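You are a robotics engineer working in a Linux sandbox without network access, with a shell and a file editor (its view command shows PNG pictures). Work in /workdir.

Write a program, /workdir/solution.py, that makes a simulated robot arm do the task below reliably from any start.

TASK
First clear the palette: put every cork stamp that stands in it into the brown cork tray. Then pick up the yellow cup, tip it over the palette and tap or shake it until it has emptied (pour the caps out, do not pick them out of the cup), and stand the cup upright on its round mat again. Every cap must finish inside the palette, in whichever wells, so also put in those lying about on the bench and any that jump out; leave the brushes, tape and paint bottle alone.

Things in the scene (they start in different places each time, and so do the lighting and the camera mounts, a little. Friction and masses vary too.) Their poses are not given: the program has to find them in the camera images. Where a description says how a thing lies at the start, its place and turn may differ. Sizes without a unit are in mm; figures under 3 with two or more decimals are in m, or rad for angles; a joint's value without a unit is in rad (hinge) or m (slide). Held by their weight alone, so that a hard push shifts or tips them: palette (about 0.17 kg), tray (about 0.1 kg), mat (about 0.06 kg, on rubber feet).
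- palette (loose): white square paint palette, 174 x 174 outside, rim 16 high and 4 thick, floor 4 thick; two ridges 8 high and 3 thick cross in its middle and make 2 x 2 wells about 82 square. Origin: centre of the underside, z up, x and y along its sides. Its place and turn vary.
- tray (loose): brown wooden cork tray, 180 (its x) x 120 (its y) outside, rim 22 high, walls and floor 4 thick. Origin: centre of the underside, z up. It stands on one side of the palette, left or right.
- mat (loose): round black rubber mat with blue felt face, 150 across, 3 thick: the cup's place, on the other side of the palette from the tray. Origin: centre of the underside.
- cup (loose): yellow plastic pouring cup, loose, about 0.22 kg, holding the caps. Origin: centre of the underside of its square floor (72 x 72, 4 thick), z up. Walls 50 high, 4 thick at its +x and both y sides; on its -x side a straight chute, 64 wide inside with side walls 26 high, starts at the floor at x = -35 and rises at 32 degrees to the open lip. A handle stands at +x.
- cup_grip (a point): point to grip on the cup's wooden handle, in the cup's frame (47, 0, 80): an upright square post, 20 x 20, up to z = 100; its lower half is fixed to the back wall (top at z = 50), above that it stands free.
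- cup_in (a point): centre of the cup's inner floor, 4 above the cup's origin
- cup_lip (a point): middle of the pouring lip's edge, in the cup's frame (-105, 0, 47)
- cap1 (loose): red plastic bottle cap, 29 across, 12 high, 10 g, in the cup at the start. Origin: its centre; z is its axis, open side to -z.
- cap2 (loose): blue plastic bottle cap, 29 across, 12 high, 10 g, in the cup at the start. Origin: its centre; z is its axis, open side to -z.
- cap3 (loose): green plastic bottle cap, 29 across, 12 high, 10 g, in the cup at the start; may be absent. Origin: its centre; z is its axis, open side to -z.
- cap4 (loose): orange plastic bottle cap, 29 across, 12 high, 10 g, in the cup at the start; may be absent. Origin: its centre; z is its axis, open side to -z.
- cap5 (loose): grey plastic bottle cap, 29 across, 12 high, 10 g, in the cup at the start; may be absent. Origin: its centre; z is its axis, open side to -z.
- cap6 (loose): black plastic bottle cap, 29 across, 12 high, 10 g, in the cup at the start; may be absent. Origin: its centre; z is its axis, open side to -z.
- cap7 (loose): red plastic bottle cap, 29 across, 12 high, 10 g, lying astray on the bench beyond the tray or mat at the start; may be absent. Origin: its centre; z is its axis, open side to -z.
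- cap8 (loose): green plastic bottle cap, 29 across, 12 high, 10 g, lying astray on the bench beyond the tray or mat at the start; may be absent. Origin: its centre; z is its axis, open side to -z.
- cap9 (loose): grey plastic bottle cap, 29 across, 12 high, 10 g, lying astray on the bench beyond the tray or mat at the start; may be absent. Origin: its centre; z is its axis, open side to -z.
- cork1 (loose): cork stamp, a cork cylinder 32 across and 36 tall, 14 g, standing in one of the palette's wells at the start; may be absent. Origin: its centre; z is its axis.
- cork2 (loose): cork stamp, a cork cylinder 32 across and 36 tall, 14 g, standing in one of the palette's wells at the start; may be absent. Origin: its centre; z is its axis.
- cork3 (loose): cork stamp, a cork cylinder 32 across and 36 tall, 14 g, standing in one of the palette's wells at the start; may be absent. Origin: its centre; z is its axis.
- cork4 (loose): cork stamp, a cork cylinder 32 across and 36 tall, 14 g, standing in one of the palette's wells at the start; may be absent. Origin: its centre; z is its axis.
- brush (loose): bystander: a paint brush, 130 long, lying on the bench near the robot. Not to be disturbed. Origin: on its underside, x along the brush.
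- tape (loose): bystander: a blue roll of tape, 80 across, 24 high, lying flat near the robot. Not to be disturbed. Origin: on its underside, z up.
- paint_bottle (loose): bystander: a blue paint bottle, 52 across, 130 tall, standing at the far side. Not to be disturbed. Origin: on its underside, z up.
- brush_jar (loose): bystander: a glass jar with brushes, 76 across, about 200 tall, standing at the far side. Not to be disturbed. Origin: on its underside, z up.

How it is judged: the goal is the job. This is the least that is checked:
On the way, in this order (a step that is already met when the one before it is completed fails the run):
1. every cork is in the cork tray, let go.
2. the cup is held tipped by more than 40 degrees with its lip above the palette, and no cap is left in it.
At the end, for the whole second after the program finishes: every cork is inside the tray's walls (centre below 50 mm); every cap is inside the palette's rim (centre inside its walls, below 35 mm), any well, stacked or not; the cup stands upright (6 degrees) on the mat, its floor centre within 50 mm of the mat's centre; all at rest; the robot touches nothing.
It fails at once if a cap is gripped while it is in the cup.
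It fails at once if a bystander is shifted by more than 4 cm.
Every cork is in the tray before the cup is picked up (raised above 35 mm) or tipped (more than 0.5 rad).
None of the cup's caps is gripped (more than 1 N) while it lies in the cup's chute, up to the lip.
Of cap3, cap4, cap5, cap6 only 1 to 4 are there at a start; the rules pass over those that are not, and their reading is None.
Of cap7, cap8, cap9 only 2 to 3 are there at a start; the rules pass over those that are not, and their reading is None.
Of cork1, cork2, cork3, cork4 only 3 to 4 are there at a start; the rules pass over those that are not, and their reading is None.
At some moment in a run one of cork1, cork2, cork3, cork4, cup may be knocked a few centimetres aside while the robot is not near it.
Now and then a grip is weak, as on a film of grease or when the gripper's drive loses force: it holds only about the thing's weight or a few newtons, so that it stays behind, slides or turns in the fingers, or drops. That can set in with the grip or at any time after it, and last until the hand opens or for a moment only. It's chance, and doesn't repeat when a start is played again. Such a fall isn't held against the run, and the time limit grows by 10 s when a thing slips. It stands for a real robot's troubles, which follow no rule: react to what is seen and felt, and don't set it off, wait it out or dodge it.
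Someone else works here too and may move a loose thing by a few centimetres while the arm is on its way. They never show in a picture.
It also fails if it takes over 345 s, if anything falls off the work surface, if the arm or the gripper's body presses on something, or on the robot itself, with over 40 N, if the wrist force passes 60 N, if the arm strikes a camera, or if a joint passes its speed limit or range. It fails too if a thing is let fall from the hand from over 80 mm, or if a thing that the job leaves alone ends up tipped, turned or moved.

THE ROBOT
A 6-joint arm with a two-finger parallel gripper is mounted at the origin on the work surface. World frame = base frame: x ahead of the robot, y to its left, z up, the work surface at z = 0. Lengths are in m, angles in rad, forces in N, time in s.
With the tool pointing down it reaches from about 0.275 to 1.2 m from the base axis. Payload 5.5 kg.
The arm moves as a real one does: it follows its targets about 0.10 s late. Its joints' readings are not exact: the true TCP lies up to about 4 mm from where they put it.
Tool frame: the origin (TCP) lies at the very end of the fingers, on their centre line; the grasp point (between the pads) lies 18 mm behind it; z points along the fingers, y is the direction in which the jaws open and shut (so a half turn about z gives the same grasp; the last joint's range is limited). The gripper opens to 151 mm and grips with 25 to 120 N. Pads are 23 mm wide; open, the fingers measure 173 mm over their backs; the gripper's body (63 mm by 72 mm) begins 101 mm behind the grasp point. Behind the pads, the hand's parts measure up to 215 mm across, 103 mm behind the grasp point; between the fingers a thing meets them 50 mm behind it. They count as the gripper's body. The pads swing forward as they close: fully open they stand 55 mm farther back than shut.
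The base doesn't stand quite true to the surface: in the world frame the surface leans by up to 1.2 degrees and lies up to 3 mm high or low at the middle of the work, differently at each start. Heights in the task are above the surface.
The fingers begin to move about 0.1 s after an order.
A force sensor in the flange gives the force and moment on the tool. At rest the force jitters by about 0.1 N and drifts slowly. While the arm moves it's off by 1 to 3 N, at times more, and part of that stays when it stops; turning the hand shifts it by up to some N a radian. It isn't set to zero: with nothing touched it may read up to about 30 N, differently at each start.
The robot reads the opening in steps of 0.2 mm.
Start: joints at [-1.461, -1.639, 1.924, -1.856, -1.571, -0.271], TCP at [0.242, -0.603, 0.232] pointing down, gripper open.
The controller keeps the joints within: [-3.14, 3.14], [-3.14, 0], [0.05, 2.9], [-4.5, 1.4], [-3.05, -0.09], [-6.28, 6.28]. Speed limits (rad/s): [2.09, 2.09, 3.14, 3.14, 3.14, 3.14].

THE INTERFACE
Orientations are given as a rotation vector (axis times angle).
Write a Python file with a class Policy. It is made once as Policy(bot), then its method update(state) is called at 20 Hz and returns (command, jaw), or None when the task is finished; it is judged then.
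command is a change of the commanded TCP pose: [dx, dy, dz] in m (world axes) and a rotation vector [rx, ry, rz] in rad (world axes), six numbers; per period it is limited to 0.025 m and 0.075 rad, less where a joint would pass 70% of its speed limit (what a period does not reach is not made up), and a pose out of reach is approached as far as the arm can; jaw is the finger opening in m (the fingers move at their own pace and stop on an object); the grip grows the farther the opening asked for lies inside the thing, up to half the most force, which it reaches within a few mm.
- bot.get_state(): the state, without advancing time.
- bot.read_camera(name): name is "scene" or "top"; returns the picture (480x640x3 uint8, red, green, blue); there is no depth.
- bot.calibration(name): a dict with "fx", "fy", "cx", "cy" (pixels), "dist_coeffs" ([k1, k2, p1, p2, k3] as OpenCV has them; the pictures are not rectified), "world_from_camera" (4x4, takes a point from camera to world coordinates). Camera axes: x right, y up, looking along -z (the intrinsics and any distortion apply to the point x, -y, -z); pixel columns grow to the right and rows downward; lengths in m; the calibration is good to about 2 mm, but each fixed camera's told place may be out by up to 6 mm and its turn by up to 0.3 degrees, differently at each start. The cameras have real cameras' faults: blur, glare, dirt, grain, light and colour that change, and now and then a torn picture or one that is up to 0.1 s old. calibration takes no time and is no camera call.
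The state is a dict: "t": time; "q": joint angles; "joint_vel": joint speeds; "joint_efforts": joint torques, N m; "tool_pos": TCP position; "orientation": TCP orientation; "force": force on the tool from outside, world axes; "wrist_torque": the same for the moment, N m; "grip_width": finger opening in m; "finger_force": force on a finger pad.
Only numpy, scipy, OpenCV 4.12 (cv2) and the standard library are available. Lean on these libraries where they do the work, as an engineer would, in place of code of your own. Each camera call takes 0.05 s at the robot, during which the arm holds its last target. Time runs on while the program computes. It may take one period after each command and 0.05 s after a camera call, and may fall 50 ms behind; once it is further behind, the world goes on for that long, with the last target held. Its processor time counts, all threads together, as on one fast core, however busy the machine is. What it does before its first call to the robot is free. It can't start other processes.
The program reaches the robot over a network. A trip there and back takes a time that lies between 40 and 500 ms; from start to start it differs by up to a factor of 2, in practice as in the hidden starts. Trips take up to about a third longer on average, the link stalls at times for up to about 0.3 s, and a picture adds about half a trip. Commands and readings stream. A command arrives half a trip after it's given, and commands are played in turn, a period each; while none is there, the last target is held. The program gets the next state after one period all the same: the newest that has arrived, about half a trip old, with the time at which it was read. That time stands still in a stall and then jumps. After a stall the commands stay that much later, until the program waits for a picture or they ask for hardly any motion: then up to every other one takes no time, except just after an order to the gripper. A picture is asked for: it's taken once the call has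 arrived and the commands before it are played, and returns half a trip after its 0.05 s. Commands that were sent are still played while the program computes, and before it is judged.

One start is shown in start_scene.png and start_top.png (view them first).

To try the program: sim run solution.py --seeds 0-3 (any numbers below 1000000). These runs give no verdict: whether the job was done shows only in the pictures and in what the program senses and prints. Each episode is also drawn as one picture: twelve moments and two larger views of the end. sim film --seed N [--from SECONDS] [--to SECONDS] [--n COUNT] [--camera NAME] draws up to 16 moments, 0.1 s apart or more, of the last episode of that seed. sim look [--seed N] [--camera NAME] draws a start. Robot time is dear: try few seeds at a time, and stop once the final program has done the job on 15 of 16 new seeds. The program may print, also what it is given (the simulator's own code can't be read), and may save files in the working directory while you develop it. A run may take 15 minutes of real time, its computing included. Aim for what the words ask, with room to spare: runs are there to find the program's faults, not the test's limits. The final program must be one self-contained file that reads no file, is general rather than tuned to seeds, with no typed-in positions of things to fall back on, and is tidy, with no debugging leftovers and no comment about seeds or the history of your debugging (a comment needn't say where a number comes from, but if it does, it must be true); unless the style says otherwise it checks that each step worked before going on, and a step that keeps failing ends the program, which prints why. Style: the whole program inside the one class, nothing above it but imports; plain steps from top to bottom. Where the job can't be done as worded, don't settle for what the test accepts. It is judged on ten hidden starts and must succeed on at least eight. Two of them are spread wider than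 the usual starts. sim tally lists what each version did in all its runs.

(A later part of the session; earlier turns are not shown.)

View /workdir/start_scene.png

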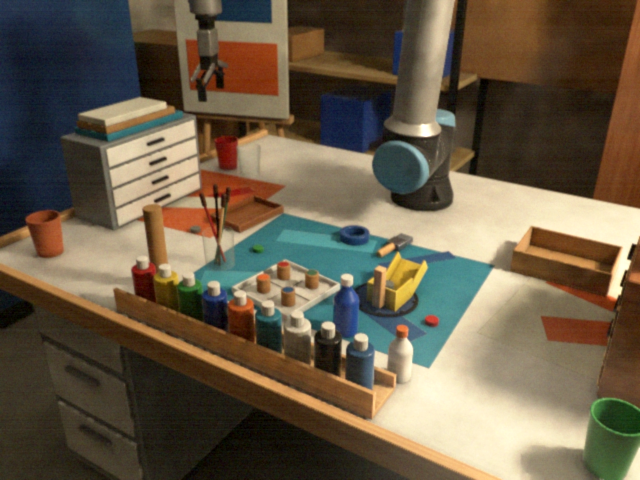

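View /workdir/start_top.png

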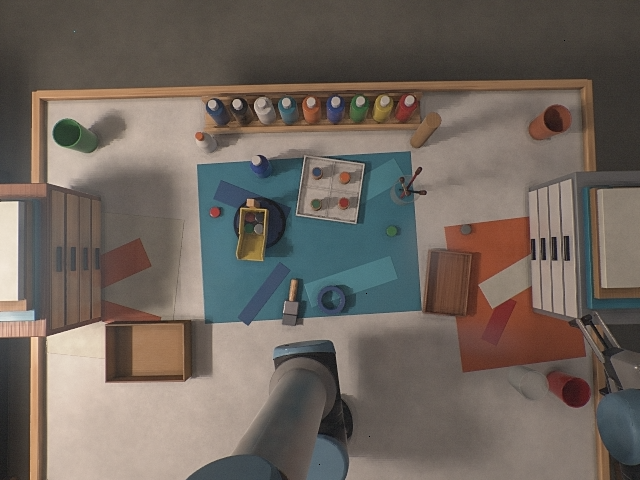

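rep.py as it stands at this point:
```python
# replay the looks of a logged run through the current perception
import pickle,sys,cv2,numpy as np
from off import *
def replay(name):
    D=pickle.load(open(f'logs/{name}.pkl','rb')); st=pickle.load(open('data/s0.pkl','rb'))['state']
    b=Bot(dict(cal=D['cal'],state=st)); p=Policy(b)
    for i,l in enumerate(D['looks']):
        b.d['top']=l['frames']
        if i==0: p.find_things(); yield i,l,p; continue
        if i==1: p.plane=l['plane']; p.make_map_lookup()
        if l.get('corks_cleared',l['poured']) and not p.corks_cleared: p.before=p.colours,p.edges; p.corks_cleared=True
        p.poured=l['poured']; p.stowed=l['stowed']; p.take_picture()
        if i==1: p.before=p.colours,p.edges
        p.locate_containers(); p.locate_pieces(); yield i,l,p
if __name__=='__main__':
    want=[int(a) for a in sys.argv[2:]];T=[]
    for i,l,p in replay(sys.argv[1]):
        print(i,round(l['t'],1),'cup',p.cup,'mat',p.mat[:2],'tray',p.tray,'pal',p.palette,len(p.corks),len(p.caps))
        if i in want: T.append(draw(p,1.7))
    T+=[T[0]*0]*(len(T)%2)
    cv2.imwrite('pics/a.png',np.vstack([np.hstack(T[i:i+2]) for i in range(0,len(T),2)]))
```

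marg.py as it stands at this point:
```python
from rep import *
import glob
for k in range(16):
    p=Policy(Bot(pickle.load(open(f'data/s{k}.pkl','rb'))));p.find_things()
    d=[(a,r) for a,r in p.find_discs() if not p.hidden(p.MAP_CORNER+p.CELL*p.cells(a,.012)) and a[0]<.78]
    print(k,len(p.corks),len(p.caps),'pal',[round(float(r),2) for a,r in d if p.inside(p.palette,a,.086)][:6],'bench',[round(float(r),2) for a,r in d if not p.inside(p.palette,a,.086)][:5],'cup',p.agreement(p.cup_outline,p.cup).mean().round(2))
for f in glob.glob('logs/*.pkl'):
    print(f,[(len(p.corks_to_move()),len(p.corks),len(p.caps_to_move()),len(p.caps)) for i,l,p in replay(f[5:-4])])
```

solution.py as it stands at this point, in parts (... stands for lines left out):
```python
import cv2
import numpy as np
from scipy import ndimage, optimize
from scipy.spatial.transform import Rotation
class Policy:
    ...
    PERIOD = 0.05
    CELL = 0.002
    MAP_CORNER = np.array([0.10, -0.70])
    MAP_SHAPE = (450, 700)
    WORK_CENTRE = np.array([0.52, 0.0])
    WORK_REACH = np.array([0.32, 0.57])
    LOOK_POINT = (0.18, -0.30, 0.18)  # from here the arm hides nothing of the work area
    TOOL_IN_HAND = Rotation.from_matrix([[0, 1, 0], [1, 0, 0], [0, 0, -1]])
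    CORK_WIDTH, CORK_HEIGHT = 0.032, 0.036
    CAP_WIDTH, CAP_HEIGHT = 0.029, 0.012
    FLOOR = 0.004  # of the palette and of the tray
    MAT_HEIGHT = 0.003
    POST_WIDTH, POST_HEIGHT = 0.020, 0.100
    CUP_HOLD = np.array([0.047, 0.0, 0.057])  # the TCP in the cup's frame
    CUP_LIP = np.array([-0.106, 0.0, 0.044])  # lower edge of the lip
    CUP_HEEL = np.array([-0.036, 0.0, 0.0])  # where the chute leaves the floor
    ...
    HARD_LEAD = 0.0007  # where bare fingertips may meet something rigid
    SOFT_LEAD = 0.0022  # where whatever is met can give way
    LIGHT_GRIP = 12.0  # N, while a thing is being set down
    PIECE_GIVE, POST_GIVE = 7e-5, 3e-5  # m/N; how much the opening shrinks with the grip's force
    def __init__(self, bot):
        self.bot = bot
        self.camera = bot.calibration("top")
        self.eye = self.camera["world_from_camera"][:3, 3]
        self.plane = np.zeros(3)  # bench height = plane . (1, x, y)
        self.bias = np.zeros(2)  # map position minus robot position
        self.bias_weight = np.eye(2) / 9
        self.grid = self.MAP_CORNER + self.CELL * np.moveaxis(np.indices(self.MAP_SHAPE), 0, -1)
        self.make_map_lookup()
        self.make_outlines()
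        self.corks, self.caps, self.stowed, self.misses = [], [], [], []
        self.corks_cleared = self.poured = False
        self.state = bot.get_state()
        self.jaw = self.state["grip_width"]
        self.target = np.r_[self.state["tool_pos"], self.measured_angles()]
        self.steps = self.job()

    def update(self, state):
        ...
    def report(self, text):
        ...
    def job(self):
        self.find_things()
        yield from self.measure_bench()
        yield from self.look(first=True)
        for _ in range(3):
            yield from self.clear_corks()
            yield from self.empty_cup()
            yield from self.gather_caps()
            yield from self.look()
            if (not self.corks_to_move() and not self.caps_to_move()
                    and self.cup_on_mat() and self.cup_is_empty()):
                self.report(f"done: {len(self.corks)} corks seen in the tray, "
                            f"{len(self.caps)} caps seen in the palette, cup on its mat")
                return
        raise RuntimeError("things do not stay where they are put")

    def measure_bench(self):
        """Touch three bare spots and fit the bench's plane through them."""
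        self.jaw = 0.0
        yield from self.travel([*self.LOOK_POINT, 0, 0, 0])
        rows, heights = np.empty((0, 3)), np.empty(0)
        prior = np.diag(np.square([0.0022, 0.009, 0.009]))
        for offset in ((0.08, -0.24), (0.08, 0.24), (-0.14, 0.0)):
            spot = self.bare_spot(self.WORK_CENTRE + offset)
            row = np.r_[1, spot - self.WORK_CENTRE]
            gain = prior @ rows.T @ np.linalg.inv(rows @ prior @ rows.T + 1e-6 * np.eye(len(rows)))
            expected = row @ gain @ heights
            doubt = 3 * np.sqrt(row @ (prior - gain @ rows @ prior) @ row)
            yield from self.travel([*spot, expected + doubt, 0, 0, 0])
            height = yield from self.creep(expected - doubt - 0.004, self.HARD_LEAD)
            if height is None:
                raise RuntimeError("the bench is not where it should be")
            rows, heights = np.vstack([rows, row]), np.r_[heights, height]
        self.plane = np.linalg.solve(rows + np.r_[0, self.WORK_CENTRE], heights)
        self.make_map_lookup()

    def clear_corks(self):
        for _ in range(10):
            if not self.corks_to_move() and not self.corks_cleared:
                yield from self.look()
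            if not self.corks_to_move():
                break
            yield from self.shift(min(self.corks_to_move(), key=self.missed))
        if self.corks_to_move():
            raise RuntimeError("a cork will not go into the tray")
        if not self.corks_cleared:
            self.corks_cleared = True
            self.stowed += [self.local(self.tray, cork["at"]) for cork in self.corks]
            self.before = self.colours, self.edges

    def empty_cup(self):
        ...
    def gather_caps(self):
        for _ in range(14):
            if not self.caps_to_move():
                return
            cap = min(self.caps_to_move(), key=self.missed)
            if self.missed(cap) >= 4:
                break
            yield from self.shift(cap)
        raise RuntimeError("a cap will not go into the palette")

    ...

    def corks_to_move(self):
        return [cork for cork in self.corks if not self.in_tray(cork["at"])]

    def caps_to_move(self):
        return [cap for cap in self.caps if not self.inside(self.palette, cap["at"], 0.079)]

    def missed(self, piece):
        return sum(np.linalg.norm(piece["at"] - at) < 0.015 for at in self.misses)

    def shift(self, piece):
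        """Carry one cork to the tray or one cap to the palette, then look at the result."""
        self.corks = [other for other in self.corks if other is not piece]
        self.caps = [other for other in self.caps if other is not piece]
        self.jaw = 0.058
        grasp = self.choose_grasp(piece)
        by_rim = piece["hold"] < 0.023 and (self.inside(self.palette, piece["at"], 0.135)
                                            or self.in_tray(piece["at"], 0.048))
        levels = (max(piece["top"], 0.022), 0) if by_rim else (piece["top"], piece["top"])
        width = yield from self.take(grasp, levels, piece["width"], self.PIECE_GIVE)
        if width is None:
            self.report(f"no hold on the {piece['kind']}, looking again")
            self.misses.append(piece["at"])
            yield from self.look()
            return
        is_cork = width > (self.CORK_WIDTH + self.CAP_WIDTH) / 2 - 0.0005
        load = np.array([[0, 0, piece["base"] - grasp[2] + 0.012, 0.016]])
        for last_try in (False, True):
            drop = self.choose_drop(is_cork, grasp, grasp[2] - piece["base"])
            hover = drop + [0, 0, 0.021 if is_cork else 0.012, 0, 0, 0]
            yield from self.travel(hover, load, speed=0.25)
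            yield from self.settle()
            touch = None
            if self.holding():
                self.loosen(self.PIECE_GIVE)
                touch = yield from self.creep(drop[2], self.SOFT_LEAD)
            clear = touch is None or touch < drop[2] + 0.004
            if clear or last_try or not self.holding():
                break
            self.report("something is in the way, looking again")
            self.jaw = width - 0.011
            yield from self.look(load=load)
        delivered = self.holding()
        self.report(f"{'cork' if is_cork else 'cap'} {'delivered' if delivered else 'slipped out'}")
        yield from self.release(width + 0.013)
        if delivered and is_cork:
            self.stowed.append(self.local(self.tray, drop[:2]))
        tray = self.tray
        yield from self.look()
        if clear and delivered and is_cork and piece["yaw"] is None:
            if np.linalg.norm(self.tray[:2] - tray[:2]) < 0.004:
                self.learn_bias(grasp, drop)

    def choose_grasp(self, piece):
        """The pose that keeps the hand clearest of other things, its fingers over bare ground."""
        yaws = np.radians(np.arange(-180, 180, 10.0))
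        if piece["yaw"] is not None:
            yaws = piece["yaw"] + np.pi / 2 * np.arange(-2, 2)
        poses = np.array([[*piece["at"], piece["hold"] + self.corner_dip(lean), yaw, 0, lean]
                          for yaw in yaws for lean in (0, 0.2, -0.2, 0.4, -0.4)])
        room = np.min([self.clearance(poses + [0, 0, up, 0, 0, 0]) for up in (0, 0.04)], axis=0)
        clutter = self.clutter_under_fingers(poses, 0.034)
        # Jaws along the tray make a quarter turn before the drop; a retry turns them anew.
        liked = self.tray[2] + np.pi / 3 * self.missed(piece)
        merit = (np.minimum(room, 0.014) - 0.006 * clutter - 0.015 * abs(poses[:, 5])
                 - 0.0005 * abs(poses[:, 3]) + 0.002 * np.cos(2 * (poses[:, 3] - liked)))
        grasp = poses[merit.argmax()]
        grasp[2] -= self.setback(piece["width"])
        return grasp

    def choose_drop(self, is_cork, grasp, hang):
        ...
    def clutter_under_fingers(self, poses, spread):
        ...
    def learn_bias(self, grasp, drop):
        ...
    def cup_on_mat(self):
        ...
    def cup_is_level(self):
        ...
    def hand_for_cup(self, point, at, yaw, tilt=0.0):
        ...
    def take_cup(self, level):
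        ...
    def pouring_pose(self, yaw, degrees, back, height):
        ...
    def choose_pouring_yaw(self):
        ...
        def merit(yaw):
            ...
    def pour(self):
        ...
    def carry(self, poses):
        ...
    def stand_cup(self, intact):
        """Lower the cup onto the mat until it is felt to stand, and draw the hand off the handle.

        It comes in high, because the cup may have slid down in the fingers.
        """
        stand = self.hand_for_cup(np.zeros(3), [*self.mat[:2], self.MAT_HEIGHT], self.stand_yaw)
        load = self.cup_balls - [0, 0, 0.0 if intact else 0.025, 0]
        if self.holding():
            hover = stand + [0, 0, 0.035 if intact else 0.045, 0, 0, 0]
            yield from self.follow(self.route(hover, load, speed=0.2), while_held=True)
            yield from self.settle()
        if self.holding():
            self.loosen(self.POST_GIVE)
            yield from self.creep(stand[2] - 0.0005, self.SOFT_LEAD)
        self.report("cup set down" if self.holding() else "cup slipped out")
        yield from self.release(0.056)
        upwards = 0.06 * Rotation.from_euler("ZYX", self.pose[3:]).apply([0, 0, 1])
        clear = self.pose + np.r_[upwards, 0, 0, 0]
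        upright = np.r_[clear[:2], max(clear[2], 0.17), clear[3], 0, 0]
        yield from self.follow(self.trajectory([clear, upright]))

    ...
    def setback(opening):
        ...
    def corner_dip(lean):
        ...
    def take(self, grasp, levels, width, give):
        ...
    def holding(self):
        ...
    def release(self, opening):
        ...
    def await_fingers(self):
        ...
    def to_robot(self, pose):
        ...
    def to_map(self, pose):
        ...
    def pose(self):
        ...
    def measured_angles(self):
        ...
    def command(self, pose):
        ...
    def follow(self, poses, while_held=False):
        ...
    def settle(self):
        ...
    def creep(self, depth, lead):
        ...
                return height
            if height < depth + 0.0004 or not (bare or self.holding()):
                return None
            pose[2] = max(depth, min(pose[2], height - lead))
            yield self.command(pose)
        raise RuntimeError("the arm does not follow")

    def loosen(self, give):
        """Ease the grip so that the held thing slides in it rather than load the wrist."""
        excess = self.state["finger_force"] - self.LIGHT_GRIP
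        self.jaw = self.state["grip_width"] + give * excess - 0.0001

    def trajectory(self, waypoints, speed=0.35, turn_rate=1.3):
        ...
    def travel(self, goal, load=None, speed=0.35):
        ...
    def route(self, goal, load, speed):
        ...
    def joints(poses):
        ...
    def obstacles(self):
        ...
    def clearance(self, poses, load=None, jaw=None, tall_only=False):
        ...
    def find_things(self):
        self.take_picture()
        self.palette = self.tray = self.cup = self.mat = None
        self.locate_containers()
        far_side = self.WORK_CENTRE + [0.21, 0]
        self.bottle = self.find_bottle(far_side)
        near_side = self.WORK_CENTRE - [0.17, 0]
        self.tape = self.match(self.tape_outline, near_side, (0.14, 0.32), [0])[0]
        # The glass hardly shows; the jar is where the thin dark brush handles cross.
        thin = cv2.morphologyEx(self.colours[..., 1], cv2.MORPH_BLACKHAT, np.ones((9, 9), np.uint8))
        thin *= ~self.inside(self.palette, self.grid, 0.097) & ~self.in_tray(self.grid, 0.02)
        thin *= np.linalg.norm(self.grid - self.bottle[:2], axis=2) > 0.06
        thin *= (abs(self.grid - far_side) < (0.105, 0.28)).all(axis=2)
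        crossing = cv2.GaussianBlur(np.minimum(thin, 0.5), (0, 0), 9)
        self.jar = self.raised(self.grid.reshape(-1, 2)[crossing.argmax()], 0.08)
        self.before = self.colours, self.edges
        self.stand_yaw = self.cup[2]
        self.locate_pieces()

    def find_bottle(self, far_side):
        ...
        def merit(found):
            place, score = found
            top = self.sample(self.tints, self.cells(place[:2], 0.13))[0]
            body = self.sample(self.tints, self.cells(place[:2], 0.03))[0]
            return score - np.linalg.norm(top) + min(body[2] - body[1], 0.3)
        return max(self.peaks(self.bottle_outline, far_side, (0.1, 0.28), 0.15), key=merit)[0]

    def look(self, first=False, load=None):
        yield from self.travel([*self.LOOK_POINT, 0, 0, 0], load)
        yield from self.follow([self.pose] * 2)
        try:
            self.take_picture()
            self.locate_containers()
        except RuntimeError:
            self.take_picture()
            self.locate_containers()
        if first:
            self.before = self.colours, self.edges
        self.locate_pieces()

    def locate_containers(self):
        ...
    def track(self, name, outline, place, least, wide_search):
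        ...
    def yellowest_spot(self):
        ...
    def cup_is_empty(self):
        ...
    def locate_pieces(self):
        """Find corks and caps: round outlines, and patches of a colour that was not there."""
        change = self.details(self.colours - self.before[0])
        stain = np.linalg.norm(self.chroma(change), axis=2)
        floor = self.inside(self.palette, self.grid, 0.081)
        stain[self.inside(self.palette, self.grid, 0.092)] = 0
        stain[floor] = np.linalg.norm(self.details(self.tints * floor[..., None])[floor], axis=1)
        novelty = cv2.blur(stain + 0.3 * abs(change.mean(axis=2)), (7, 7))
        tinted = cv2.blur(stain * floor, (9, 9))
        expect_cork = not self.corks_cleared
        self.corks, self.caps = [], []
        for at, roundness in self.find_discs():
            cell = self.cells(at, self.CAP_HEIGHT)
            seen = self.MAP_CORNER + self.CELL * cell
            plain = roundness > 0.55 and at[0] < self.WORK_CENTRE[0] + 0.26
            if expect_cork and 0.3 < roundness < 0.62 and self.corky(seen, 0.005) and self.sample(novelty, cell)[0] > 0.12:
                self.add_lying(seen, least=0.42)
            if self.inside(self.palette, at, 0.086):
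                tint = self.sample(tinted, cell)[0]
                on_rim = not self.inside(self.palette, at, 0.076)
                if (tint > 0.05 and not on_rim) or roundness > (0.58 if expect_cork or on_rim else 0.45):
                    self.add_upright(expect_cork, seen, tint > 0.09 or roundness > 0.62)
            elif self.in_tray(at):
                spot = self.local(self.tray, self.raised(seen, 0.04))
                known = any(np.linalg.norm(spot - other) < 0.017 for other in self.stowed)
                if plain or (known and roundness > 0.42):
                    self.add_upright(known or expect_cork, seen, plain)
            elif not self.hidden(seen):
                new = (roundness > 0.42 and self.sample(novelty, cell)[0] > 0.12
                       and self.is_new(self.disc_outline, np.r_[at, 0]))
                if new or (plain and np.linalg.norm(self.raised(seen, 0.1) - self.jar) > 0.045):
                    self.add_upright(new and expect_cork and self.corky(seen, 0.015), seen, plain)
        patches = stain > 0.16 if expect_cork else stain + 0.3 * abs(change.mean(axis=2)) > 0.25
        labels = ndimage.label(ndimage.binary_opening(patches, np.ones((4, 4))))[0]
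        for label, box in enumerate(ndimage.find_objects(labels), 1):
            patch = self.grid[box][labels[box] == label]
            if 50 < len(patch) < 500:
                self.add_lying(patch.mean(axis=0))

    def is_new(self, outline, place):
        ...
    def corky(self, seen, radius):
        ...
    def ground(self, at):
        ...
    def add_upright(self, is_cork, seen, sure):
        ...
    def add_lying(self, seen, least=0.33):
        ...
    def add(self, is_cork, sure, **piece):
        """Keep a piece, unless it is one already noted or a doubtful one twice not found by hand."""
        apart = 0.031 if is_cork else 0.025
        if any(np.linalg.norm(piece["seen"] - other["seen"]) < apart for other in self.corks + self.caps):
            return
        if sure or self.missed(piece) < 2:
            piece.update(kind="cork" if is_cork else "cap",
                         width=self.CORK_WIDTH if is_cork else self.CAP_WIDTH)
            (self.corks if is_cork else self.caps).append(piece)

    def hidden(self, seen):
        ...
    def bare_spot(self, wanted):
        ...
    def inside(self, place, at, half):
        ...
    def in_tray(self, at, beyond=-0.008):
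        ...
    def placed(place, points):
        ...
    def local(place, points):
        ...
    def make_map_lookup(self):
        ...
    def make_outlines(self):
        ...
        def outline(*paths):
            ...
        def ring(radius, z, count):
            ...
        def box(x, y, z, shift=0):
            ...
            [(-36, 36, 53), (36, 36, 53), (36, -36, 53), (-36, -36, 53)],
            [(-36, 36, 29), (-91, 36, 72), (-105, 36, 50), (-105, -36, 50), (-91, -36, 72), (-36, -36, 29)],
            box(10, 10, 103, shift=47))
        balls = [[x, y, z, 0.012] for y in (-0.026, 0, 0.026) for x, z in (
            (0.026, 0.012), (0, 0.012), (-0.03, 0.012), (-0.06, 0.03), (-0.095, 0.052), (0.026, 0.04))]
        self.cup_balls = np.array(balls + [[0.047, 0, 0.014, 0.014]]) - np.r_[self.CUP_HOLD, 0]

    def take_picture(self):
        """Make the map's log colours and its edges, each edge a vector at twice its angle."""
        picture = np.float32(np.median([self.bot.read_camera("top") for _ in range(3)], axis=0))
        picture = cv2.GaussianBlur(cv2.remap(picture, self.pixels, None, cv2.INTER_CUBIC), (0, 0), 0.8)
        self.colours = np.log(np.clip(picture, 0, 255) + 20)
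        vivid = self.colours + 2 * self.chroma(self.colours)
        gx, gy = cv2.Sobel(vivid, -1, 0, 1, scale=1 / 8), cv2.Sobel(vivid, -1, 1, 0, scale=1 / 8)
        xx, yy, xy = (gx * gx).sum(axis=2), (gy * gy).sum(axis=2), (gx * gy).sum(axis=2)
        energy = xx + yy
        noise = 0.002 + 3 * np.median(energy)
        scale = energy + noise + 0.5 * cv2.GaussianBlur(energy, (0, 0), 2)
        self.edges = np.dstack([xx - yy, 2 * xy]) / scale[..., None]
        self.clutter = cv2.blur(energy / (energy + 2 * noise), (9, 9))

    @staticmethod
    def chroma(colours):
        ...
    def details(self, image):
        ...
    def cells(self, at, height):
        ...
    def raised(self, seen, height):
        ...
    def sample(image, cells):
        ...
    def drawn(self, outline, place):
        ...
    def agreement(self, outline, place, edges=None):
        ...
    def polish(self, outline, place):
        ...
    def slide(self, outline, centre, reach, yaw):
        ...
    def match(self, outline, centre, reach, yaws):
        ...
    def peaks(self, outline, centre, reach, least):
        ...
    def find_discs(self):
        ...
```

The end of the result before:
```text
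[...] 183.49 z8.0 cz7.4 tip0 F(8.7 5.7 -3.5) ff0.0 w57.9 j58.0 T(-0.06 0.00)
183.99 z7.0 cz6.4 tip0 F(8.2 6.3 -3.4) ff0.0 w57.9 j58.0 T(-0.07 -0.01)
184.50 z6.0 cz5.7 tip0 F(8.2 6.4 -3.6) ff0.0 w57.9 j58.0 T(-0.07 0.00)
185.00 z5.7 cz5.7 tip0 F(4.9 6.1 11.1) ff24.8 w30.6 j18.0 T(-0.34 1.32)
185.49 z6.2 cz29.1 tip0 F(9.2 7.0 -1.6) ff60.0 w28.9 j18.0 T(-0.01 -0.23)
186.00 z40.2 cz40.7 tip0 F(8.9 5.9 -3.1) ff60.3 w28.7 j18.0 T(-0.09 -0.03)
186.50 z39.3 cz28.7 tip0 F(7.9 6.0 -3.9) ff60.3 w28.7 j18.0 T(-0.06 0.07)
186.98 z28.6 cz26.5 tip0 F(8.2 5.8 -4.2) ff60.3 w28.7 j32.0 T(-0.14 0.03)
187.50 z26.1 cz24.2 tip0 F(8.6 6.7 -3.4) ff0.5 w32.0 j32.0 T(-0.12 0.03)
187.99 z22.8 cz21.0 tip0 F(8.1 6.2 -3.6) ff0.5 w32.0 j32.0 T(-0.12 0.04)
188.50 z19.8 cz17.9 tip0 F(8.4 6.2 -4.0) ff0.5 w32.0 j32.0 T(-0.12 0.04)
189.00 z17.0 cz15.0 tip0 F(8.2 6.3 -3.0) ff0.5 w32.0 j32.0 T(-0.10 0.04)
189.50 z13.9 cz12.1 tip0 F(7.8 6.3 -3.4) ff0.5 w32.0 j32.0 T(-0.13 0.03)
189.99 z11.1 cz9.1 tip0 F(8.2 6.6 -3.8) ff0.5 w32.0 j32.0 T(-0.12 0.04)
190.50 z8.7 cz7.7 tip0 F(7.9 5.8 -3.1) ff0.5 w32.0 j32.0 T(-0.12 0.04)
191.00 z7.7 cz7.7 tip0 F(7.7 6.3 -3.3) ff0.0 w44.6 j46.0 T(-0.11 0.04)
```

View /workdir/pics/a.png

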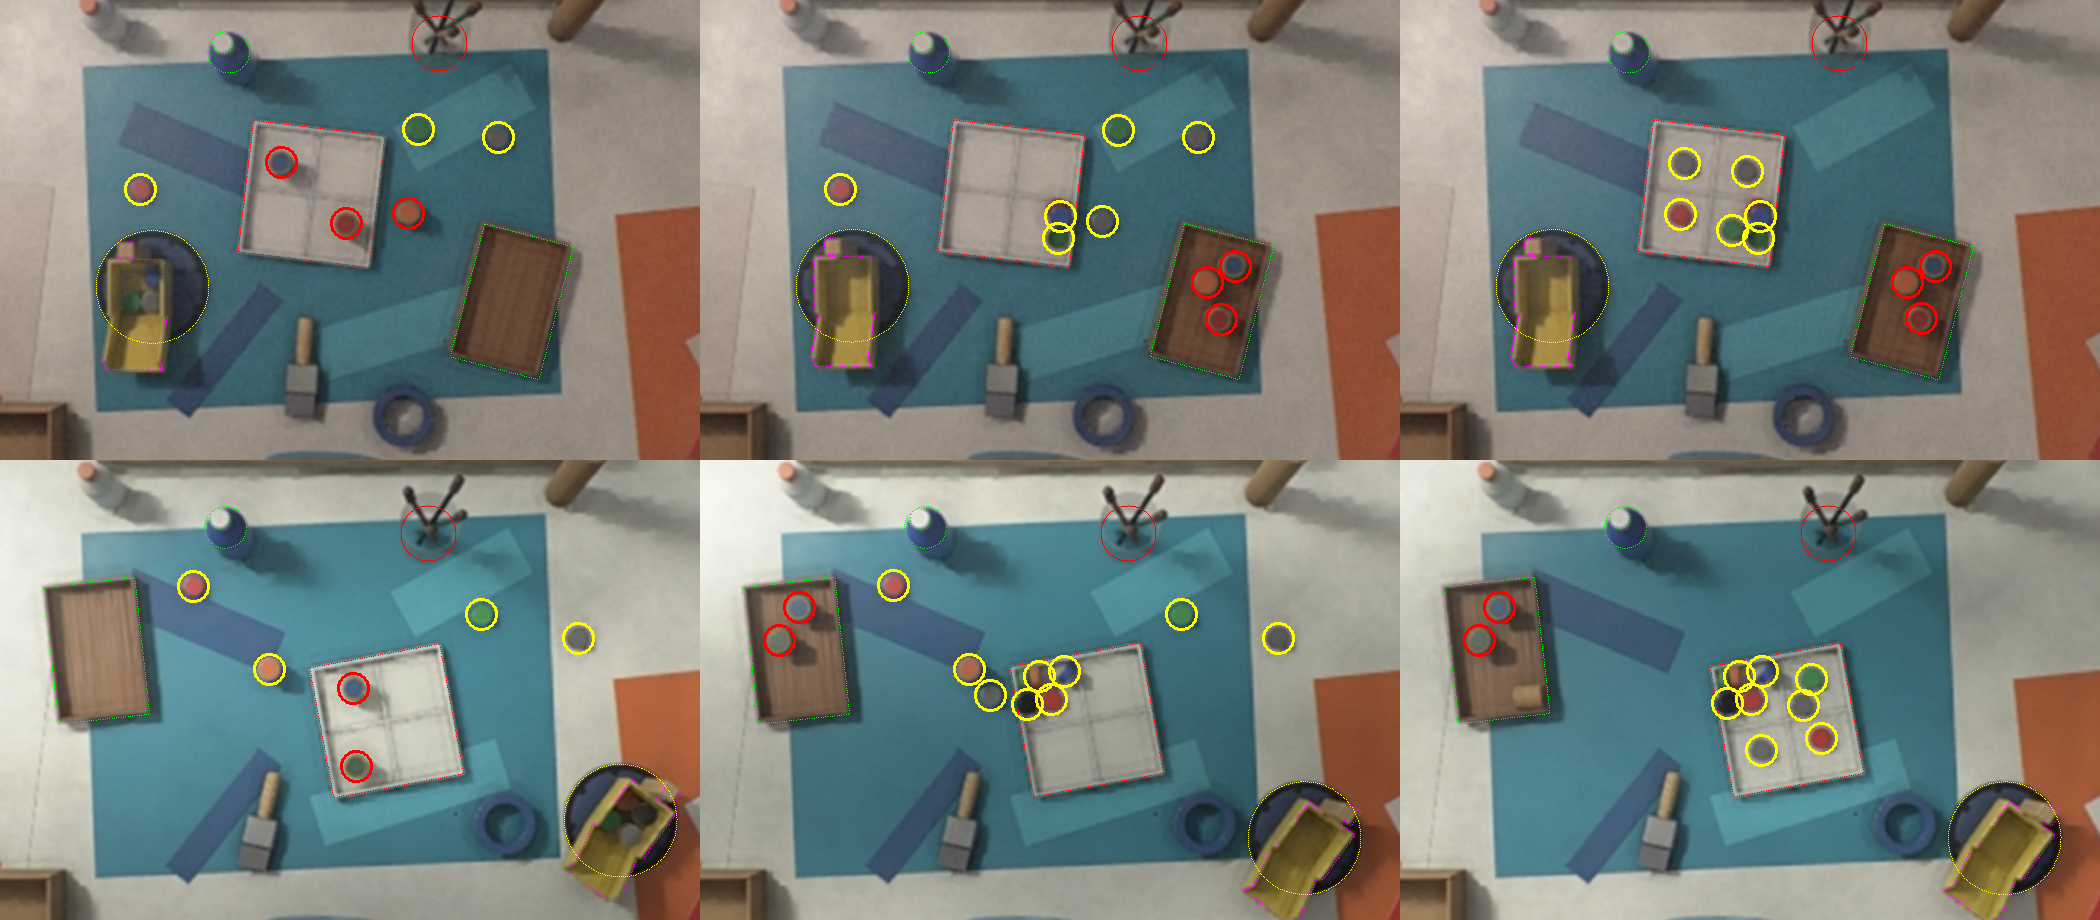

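```bash
cd /workdir; python3 - <<'E'
s=open('solution.py').read()
def R(a,b,n=1):
    global s
    assert s.count(a)==n,a
    s=s.replace(a,b)
def B(a,b,new):
    global s
    i=s.index(a);j=s.index(b,i); s=s[:i]+new+s[j:]
R("self.look(first=True)","self.look()")
R("def look(self, first=False, load=None)","def look(self, load=None)")
R("""        if first:
            self.before = self.colours, self.edges
""","")
R("""heights)
        self.make_map_lookup()
""","""heights)
        self.make_map_lookup()
        self.make_map()
        self.before = self.colours, self.edges
""")
B("    def take_picture","        self.colours =",'''    def take_picture(self):
        """The median of three frames, which rejects a torn one and calms the grain."""
        self.picture = np.float32(np.median([self.bot.read_camera("top") for _ in range(3)], axis=0))
        self.make_map()

    def make_map(self):
        """Make the map's log colours and its edges, each edge a vector at twice its angle."""
        picture = cv2.remap(self.picture, self.pixels, None, cv2.INTER_CUBIC)
        picture = cv2.GaussianBlur(picture, (0, 0), 0.8)
''')
B("        expect_cork = not self.corks_cleared","        patches =",'''        expect_cork = not self.corks_cleared
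        self.corks, self.caps = [], []
        for at, roundness in self.find_discs():
            cell = self.cells(at, self.CAP_HEIGHT)
            seen = self.MAP_CORNER + self.CELL * cell
            novel = self.sample(novelty, cell)[0] > 0.12
            plain = roundness > 0.55 and at[0] < self.WORK_CENTRE[0] + 0.26
            if expect_cork and novel and roundness < 0.62 and self.corky(seen, 0.005):
                self.add_lying(seen, least=0.42)
            if self.inside(self.palette, at, 0.086):
                tint = self.sample(tinted, cell)[0]
                on_rim = not self.inside(self.palette, at, 0.076)
                round_enough = roundness > (0.58 if expect_cork or on_rim else 0.45)
                if round_enough or (tint > 0.05 and not on_rim):
                    self.add_upright(expect_cork, seen, tint > 0.09 or roundness > 0.62)
            elif self.in_tray(at):
                spot = self.local(self.tray, self.raised(seen, 0.04))
                known = any(np.linalg.norm(spot - other) < 0.017 for other in self.stowed)
                if plain or (known and roundness > 0.42):
                    self.add_upright(known or expect_cork, seen, plain)
            elif not self.hidden(seen):
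                new = novel and roundness > 0.42 and self.is_new(self.disc_outline, np.r_[at, 0])
                if new or (plain and np.linalg.norm(self.raised(seen, 0.1) - self.jar) > 0.045):
                    # Before the pour a newcomer is a cork, until the fingers prove it too low.
                    self.add_upright(new and expect_cork and self.missed(at) < 2, seen, plain)
''')
R('''    def missed(self, piece):
        return sum(np.linalg.norm(piece["at"] - at) < 0.015 for at in self.misses)''','''    def missed(self, at):
        """How many grasps have failed about here."""
        return sum(np.linalg.norm(at - miss) < 0.015 for miss in self.misses)

    def least_missed(self, pieces):
        return min(pieces, key=lambda piece: self.missed(piece["at"]))''')
R("min(self.corks_to_move(), key=self.missed)","self.least_missed(self.corks_to_move())")
R("min(self.caps_to_move(), key=self.missed)","self.least_missed(self.caps_to_move())")
R("self.missed(cap) >= 4",'self.missed(cap["at"]) >= 4')
R("self.missed(piece)",'self.missed(piece["at"])',2)
R("def loosen(self, give):","def loosen(self, width, give):")
R("""self.jaw = self.state["grip_width"] + give * excess - 0.0001""","""self.jaw = min(self.state["grip_width"] + give * excess - 0.0001, width - 0.0005)""")
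R("self.loosen(self.PIECE_GIVE)","self.loosen(self.CORK_WIDTH if is_cork else self.CAP_WIDTH, self.PIECE_GIVE)")
R("self.loosen(self.POST_GIVE)","self.loosen(self.POST_WIDTH, self.POST_GIVE)")
open('solution.py','w').write(s)
r=open('rep.py').read().replace("p.make_map_lookup()","p.make_map_lookup(); p.make_map(); p.before=p.colours,p.edges").replace("        if i==1: p.before=p.colours,p.edges\n","");open('rep.py','w').write(r)
E
python3 - <<'E'
from rep import *
import glob
for f in glob.glob('logs/*.pkl'):
    print(f[5:11],' '.join('%d%s%d%s'%(len(p.corks_to_move()),'L'*sum(c['yaw'] is not None for c in p.corks+p.caps),len(p.caps_to_move()),'e' if p.cup_is_empty() else 'F') for i,l,p in replay(f[5:-4])))
E
sed -n 1,345p solution.py; awk 'length>104{print FILENAME":"FNR": "length}' solution.py
```

```text
439403 42F 42F 32F 22F 12F 02F 02F 02F 02e 01e 00e 00e
433259 33F 33F 23F 13F 03F 03F 03F 03e 02e 01e 00e 00e
453895 42F 42F 32F 22F 12F 02F 02F 02e 01e 00e 00e
456456 42F 42F 32F 22F 12F 02F 02e 01e 00e
463020 43F 43F 33F 23F 13F 03F 03F 03F 03e 02e 01e 00e 00e
489739 42F 42F 42F 32F 22F 12F 02F 02F 02F 02e 02e 02e 02e 02e 02e 02e
451618 33F 33F 23F 13F 03F 03e 02e 01e 00e
455743 33F 33F 33F 23F 13F 13F 05e 04e 03e 02e 02e 01e 00e 00e
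443033 32F 32F 22F 12F 02F 02e 01e 01e 00e
490637 33F 33F 23F 13F 03F 03F 03e 02e 01e 00e 00e
421334 32F 32F 32F 22F 12F 02F 02F 02e 01e 00e 00e 00e
435811 32F 32F 22F 12F 02F 02e 01e 00e
476496 33F 33F 23F 13F 03F 03F 03e 03e 02e 01e 00e 00e
446376 43F 43F 33F 23F 23F 13F 03F 03F 03F 03F 03F
438952 43F 4L3F 3L3F 2L3F 2L3F 1L3F 1L3F 03F 03F 03e 02e 01e 00e 00e
484707 33F 33F 33F 23F 13F 03F 03F 04e 03e 02e 01e 00e 00e
import cv2
import numpy as np
from scipy import ndimage, optimize
from scipy.spatial.transform import Rotation


class Policy:
    """Corks into the tray, pour the cup into the palette, gather the loose caps.

    The job is a generator that yields one command per period.
    A thing's place is (x, y, yaw) on the map, the top picture rectified onto the bench.
    A hand pose is (x, y, z, yaw, tip, lean): the TCP on the map and above the bench, and the
    ZYX Euler angles of a frame with x along the jaws and z from the fingers to the wrist.
    """

    PERIOD = 0.05
    CELL = 0.002
    MAP_CORNER = np.array([0.10, -0.70])
    MAP_SHAPE = (450, 700)
    WORK_CENTRE = np.array([0.52, 0.0])
    WORK_REACH = np.array([0.32, 0.57])
    LOOK_POINT = (0.18, -0.30, 0.18)  # from here the arm hides nothing of the work area
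    TOOL_IN_HAND = Rotation.from_matrix([[0, 1, 0], [1, 0, 0], [0, 0, -1]])

    CORK_WIDTH, CORK_HEIGHT = 0.032, 0.036
    CAP_WIDTH, CAP_HEIGHT = 0.029, 0.012
    FLOOR = 0.004  # of the palette and of the tray
    MAT_HEIGHT = 0.003
    POST_WIDTH, POST_HEIGHT = 0.020, 0.100
    CUP_HOLD = np.array([0.047, 0.0, 0.057])  # the TCP in the cup's frame
    CUP_LIP = np.array([-0.106, 0.0, 0.044])  # lower edge of the lip
    CUP_HEEL = np.array([-0.036, 0.0, 0.0])  # where the chute leaves the floor

    # Readings come late, so force is bounded by how far the target may lead the arm:
    HARD_LEAD = 0.0007  # where bare fingertips may meet something rigid
    SOFT_LEAD = 0.0022  # where whatever is met can give way
    LIGHT_GRIP = 12.0  # N, while a thing is being set down
    PIECE_GIVE, POST_GIVE = 7e-5, 3e-5  # m/N; how much the opening shrinks with the grip's force

    def __init__(self, bot):
        self.bot = bot
        self.camera = bot.calibration("top")
        self.eye = self.camera["world_from_camera"][:3, 3]
        self.plane = np.zeros(3)  # bench height = plane . (1, x, y)
        self.bias = np.zeros(2)  # map position minus robot position
        self.bias_weight = np.eye(2) / 9
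        self.grid = self.MAP_CORNER + self.CELL * np.moveaxis(np.indices(self.MAP_SHAPE), 0, -1)
        self.make_map_lookup()
        self.make_outlines()
        self.corks, self.caps, self.stowed, self.misses = [], [], [], []
        self.corks_cleared = self.poured = False
        self.state = bot.get_state()
        self.jaw = self.state["grip_width"]
        self.target = np.r_[self.state["tool_pos"], self.measured_angles()]
        self.steps = self.job()

    def update(self, state):
        self.state = state
        try:
            return next(self.steps, None)
        except RuntimeError as error:
            self.report(f"stopped: {error}")
            return None

    def report(self, text):
        print(f"{self.state['t']:5.1f} s  {text}")

    # ---------------------------------------------------------------- the job

    def job(self):
        self.find_things()
        yield from self.measure_bench()
        yield from self.look()
        for _ in range(3):
            yield from self.clear_corks()
            yield from self.empty_cup()
            yield from self.gather_caps()
            yield from self.look()
            if (not self.corks_to_move() and not self.caps_to_move()
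                    and self.cup_on_mat() and self.cup_is_empty()):
                self.report(f"done: {len(self.corks)} corks seen in the tray, "
                            f"{len(self.caps)} caps seen in the palette, cup on its mat")
                return
        raise RuntimeError("things do not stay where they are put")

    def measure_bench(self):
        """Touch three bare spots and fit the bench's plane through them."""
        self.jaw = 0.0
        yield from self.travel([*self.LOOK_POINT, 0, 0, 0])
        rows, heights = np.empty((0, 3)), np.empty(0)
        prior = np.diag(np.square([0.0022, 0.009, 0.009]))
        for offset in ((0.08, -0.24), (0.08, 0.24), (-0.14, 0.0)):
            spot = self.bare_spot(self.WORK_CENTRE + offset)
            row = np.r_[1, spot - self.WORK_CENTRE]
            gain = prior @ rows.T @ np.linalg.inv(rows @ prior @ rows.T + 1e-6 * np.eye(len(rows)))
            expected = row @ gain @ heights
            doubt = 3 * np.sqrt(row @ (prior - gain @ rows @ prior) @ row)
            yield from self.travel([*spot, expected + doubt, 0, 0, 0])
            height = yield from self.creep(expected - doubt - 0.004, self.HARD_LEAD)
            if height is None:
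                raise RuntimeError("the bench is not where it should be")
            rows, heights = np.vstack([rows, row]), np.r_[heights, height]
        self.plane = np.linalg.solve(rows + np.r_[0, self.WORK_CENTRE], heights)
        self.make_map_lookup()
        self.make_map()
        self.before = self.colours, self.edges

    def clear_corks(self):
        for _ in range(10):
            if not self.corks_to_move() and not self.corks_cleared:
                yield from self.look()
            if not self.corks_to_move():
                break
            yield from self.shift(self.least_missed(self.corks_to_move()))
        if self.corks_to_move():
            raise RuntimeError("a cork will not go into the tray")
        if not self.corks_cleared:
            self.corks_cleared = True
            self.stowed += [self.local(self.tray, cork["at"]) for cork in self.corks]
            self.before = self.colours, self.edges

    def empty_cup(self):
        """Pour until the cup is seen empty, and leave it standing on the mat."""
        for _ in range(7):
            emptied = self.poured and self.cup_is_empty()
            if emptied and self.cup_on_mat():
                return
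            level = self.cup_is_level()
            if (yield from self.take_cup(level)):
                intact = level and (emptied or (yield from self.pour()))
                yield from self.stand_cup(intact)
            yield from self.look()
        raise RuntimeError("the cup will not empty or will not stand on its mat")

    def gather_caps(self):
        for _ in range(14):
            if not self.caps_to_move():
                return
            cap = self.least_missed(self.caps_to_move())
            if self.missed(cap["at"]) >= 4:
                break
            yield from self.shift(cap)
        raise RuntimeError("a cap will not go into the palette")

    # ---------------------------------------------------------------- corks and caps

    def corks_to_move(self):
        return [cork for cork in self.corks if not self.in_tray(cork["at"])]

    def caps_to_move(self):
        return [cap for cap in self.caps if not self.inside(self.palette, cap["at"], 0.079)]

    def missed(self, at):
        """How many grasps have failed about here."""
        return sum(np.linalg.norm(at - miss) < 0.015 for miss in self.misses)

    def least_missed(self, pieces):
        return min(pieces, key=lambda piece: self.missed(piece["at"]))

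    def shift(self, piece):
        """Carry one cork to the tray or one cap to the palette, then look at the result."""
        self.corks = [other for other in self.corks if other is not piece]
        self.caps = [other for other in self.caps if other is not piece]
        self.jaw = 0.058
        grasp = self.choose_grasp(piece)
        by_rim = piece["hold"] < 0.023 and (self.inside(self.palette, piece["at"], 0.135)
                                            or self.in_tray(piece["at"], 0.048))
        levels = (max(piece["top"], 0.022), 0) if by_rim else (piece["top"], piece["top"])
        width = yield from self.take(grasp, levels, piece["width"], self.PIECE_GIVE)
        if width is None:
            self.report(f"no hold on the {piece['kind']}, looking again")
            self.misses.append(piece["at"])
            yield from self.look()
            return
        is_cork = width > (self.CORK_WIDTH + self.CAP_WIDTH) / 2 - 0.0005
        load = np.array([[0, 0, piece["base"] - grasp[2] + 0.012, 0.016]])
        for last_try in (False, True):
            drop = self.choose_drop(is_cork, grasp, grasp[2] - piece["base"])
            hover = drop + [0, 0, 0.021 if is_cork else 0.012, 0, 0, 0]
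            yield from self.travel(hover, load, speed=0.25)
            yield from self.settle()
            touch = None
            if self.holding():
                self.loosen(self.CORK_WIDTH if is_cork else self.CAP_WIDTH, self.PIECE_GIVE)
                touch = yield from self.creep(drop[2], self.SOFT_LEAD)
            clear = touch is None or touch < drop[2] + 0.004
            if clear or last_try or not self.holding():
                break
            self.report("something is in the way, looking again")
            self.jaw = width - 0.011
            yield from self.look(load=load)
        delivered = self.holding()
        self.report(f"{'cork' if is_cork else 'cap'} {'delivered' if delivered else 'slipped out'}")
        yield from self.release(width + 0.013)
        if delivered and is_cork:
            self.stowed.append(self.local(self.tray, drop[:2]))
        tray = self.tray
        yield from self.look()
        if clear and delivered and is_cork and piece["yaw"] is None:
            if np.linalg.norm(self.tray[:2] - tray[:2]) < 0.004:
                self.learn_bias(grasp, drop)

    def choose_grasp(self, piece):
        """The pose that keeps the hand clearest of other things, its fingers over bare ground."""
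        yaws = np.radians(np.arange(-180, 180, 10.0))
        if piece["yaw"] is not None:
            yaws = piece["yaw"] + np.pi / 2 * np.arange(-2, 2)
        poses = np.array([[*piece["at"], piece["hold"] + self.corner_dip(lean), yaw, 0, lean]
                          for yaw in yaws for lean in (0, 0.2, -0.2, 0.4, -0.4)])
        room = np.min([self.clearance(poses + [0, 0, up, 0, 0, 0]) for up in (0, 0.04)], axis=0)
        clutter = self.clutter_under_fingers(poses, 0.034)
        # Jaws along the tray make a quarter turn before the drop; a retry turns them anew.
        liked = self.tray[2] + np.pi / 3 * self.missed(piece["at"])
        merit = (np.minimum(room, 0.014) - 0.006 * clutter - 0.015 * abs(poses[:, 5])
                 - 0.0005 * abs(poses[:, 3]) + 0.002 * np.cos(2 * (poses[:, 3] - liked)))
        grasp = poses[merit.argmax()]
        grasp[2] -= self.setback(piece["width"])
        return grasp

    def choose_drop(self, is_cork, grasp, hang):
        """A free place in the tray, where the corks go in a zigzag, or in a palette well."""
        if is_cork:
            place, height, turns = self.tray, self.FLOOR + hang + 0.002, (-1, 1)
            spots = np.array([[18, 14], [-18, -14], [54, -14], [-54, 14], [54, 14], [-54, -14]]) / 1000
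            dislike = 0.0005 * np.arange(len(spots))
        else:
            place, height, turns = self.palette, 0.017 + hang, (-1, 0, 1, 2)
            spots = np.mgrid[-56:57:8, -56:57:8].reshape(2, -1).T / 1000
            dislike = 0.2 * np.linalg.norm(abs(spots) - 0.04, axis=1)
        poses = np.array([[*at, height, place[2] + np.pi / 2 * turn, 0, grasp[5]]
                          for turn in turns for at in self.placed(place, spots)])
        room = self.clearance(poses - [0, 0, 0.012 * (not is_cork), 0, 0, 0], jaw=0.045)
        others = [other["at"] for other in self.corks + self.caps]
        for at in others + [self.placed(self.tray, spot) for spot in self.stowed]:
            room = np.minimum(room, np.linalg.norm(poses[:, :2] - at, axis=1) - 0.032)
        merit = np.minimum(room, 0.004) - np.tile(dislike, len(turns))
        merit -= 0.0002 * abs(poses[:, 3] - grasp[3])
        if not is_cork:
            merit -= 0.004 * sum(self.clutter_under_fingers(poses, spread) for spread in (0.008, 0.028))
        return poses[merit.argmax()]

    def clutter_under_fingers(self, poses, spread):
        jaws = spread * np.c_[np.cos(poses[:, 3]), np.sin(poses[:, 3])]
        return sum(self.sample(self.clutter, self.cells(poses[:, :2] + side * jaws, 0.01))
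                   for side in (-1, 1))

    def learn_bias(self, grasp, drop):
        """Correct the camera-to-robot offset from where a cork is seen after being set down.

        The jaws centre the cork along their own axis only, so the part of the offset across
        them at the grasp is carried along to the drop.
        """
        errors = [cork["at"] - drop[:2] for cork in self.corks]
        error = min(errors, key=np.linalg.norm, default=np.ones(2))
        if np.linalg.norm(error) < 0.026:
            across = [np.array([-np.sin(pose[3]), np.cos(pose[3])]) for pose in (drop, grasp)]
            effect = np.eye(2) - np.outer(*across)
            self.bias_weight += effect.T @ effect
            self.bias = self.bias + np.linalg.solve(self.bias_weight, effect.T @ error)

    # ---------------------------------------------------------------- the cup

    def cup_on_mat(self):
        return np.linalg.norm(self.cup[:2] - self.mat[:2]) < 0.025

    def cup_is_level(self):
        """False if the cup may be resting on the palette or the tray, as after a slip."""
        corners = self.placed(self.cup, 0.036 * np.array([[1, 1], [1, -1], [-1, 1], [-1, -1], [1.6, 0]]))
        return not (self.inside(self.palette, corners, 0.087) | self.in_tray(corners, 0)).any()

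    def hand_for_cup(self, point, at, yaw, tilt=0.0):
        """The hand pose that brings a point of the held cup to a given position."""
        turn = Rotation.from_euler("ZY", [yaw, -tilt])
        return np.r_[at + turn.apply(self.CUP_HOLD - point), yaw, -tilt, 0]

    def take_cup(self, level):
        """Grip the handle front and back, so that the cup's weight cannot swivel it."""
        self.jaw = 0.056 if level else 0.075
        base = self.MAT_HEIGHT if level else 0.02
        grasp = self.hand_for_cup(np.zeros(3), [*self.cup[:2], base], self.cup[2])
        levels = base + self.POST_HEIGHT, self.MAT_HEIGHT + self.POST_HEIGHT
        if (yield from self.take(grasp, levels, self.POST_WIDTH, self.POST_GIVE)) is None:
            self.report("no hold on the cup, looking again")
            return False
        self.cup = None
        self.cup_opening = self.state["grip_width"]
        yield from self.follow(self.trajectory([grasp + [0, 0, 0.032, 0, 0, 0]], 0.08))
        yield from self.settle()
        return True

    def pouring_pose(self, yaw, degrees, back, height):
        """Lip `back` short of the palette's centre, the cup's lowest edge at `height`."""
        tilt = np.radians(degrees)
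        lip_over_heel = (self.CUP_LIP - self.CUP_HEEL) @ [np.sin(tilt), 0, np.cos(tilt)]
        lip = self.palette[:2] + back * np.array([np.cos(yaw), np.sin(yaw)])
        return self.hand_for_cup(self.CUP_LIP, [*lip, height + max(lip_over_heel, 0)], yaw, tilt)

    def choose_pouring_yaw(self):
        """The direction that leaves most room to the things around and to the joints' limits."""
        def merit(yaw):
            poses = np.array([self.pouring_pose(yaw, degrees, 0.03, 0.032)
                              for degrees in range(0, 81, 10)])
            q, wrist_reach = self.joints(poses)
            ease = min((q[:, 3] + 4.4).min(), (2.8 - q[:, 2]).min(),
                       1.15 - abs(q[:, 4] + np.pi / 2).max(), 3 * (wrist_reach.min() - 0.22))
            room = self.clearance(poses, self.cup_balls, tall_only=True).min()
            return min(ease, 0.2) / 5 + min(room, 0.03) - 0.003 * abs(yaw - self.pose[3])
        return max(np.radians(np.arange(-150, 151, 5.0)), key=merit)

    def pour(self):
        """Tip and shake the cup over the palette and right it. False if that was cut short."""
        yaw = self.choose_pouring_yaw()
        low = 0.025 if len(self.caps) == len(self.caps_to_move()) else 0.044  # above any caps there
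        ready = self.pouring_pose(yaw, 0, 0.018, low + 0.01)
        if not (yield from self.carry(self.route(ready, self.cup_balls, 0.2))):
            return False
        tipping = [self.pouring_pose(yaw, degrees, 0.018, low) for degrees in range(10, 46, 5)]
        # Tip on slowly while shaking, and draw the lip back and up from the caps already out.
        shares = np.linspace(0, 1, 131)
        shaking = np.array([self.pouring_pose(yaw, 45 + 35 * min(1.25 * share, 1),
                                              0.018 + 0.027 * share, low + 0.01 * share ** 4)
                            for share in shares])
        shake = 0.004 * np.sin(2 * np.pi * np.arange(len(shares)) / 5)
        shaking[:, :2] += np.outer(shake, [np.cos(yaw), np.sin(yaw)])
        poses = np.vstack([self.trajectory(tipping, 0.15, 0.6), shaking, [shaking[-1]] * 12])
        completed = yield from self.carry(poses)
        if completed:
            self.poured = True
            self.report("cup tipped and shaken")
        if self.holding():
            righting = [self.pouring_pose(yaw, degrees, 0.045, 0.05)
                        for degrees in np.linspace(-np.degrees(self.pose[4]), 0, 8)]
            yield from self.follow(self.trajectory(righting, 0.2, 0.8), while_held=True)
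        return completed

    def carry(self, poses):
        """Follow the poses; False as soon as the cup slips or runs into something."""
        usual = self.state["force"]
        for pose in poses:
            slid = abs(self.state["grip_width"] - self.cup_opening) > 0.0007
            if (slid or self.state["finger_force"] < 25
                    or np.linalg.norm(self.state["force"] - usual) > 14):
                self.report("the cup is slipping or caught")
                return False
            usual = 0.95 * usual + 0.05 * self.state["force"]
solution.py:268: 105
solution.py:574: 107
solution.py:743: 125
solution.py:748: 106
solution.py:832: 108
```

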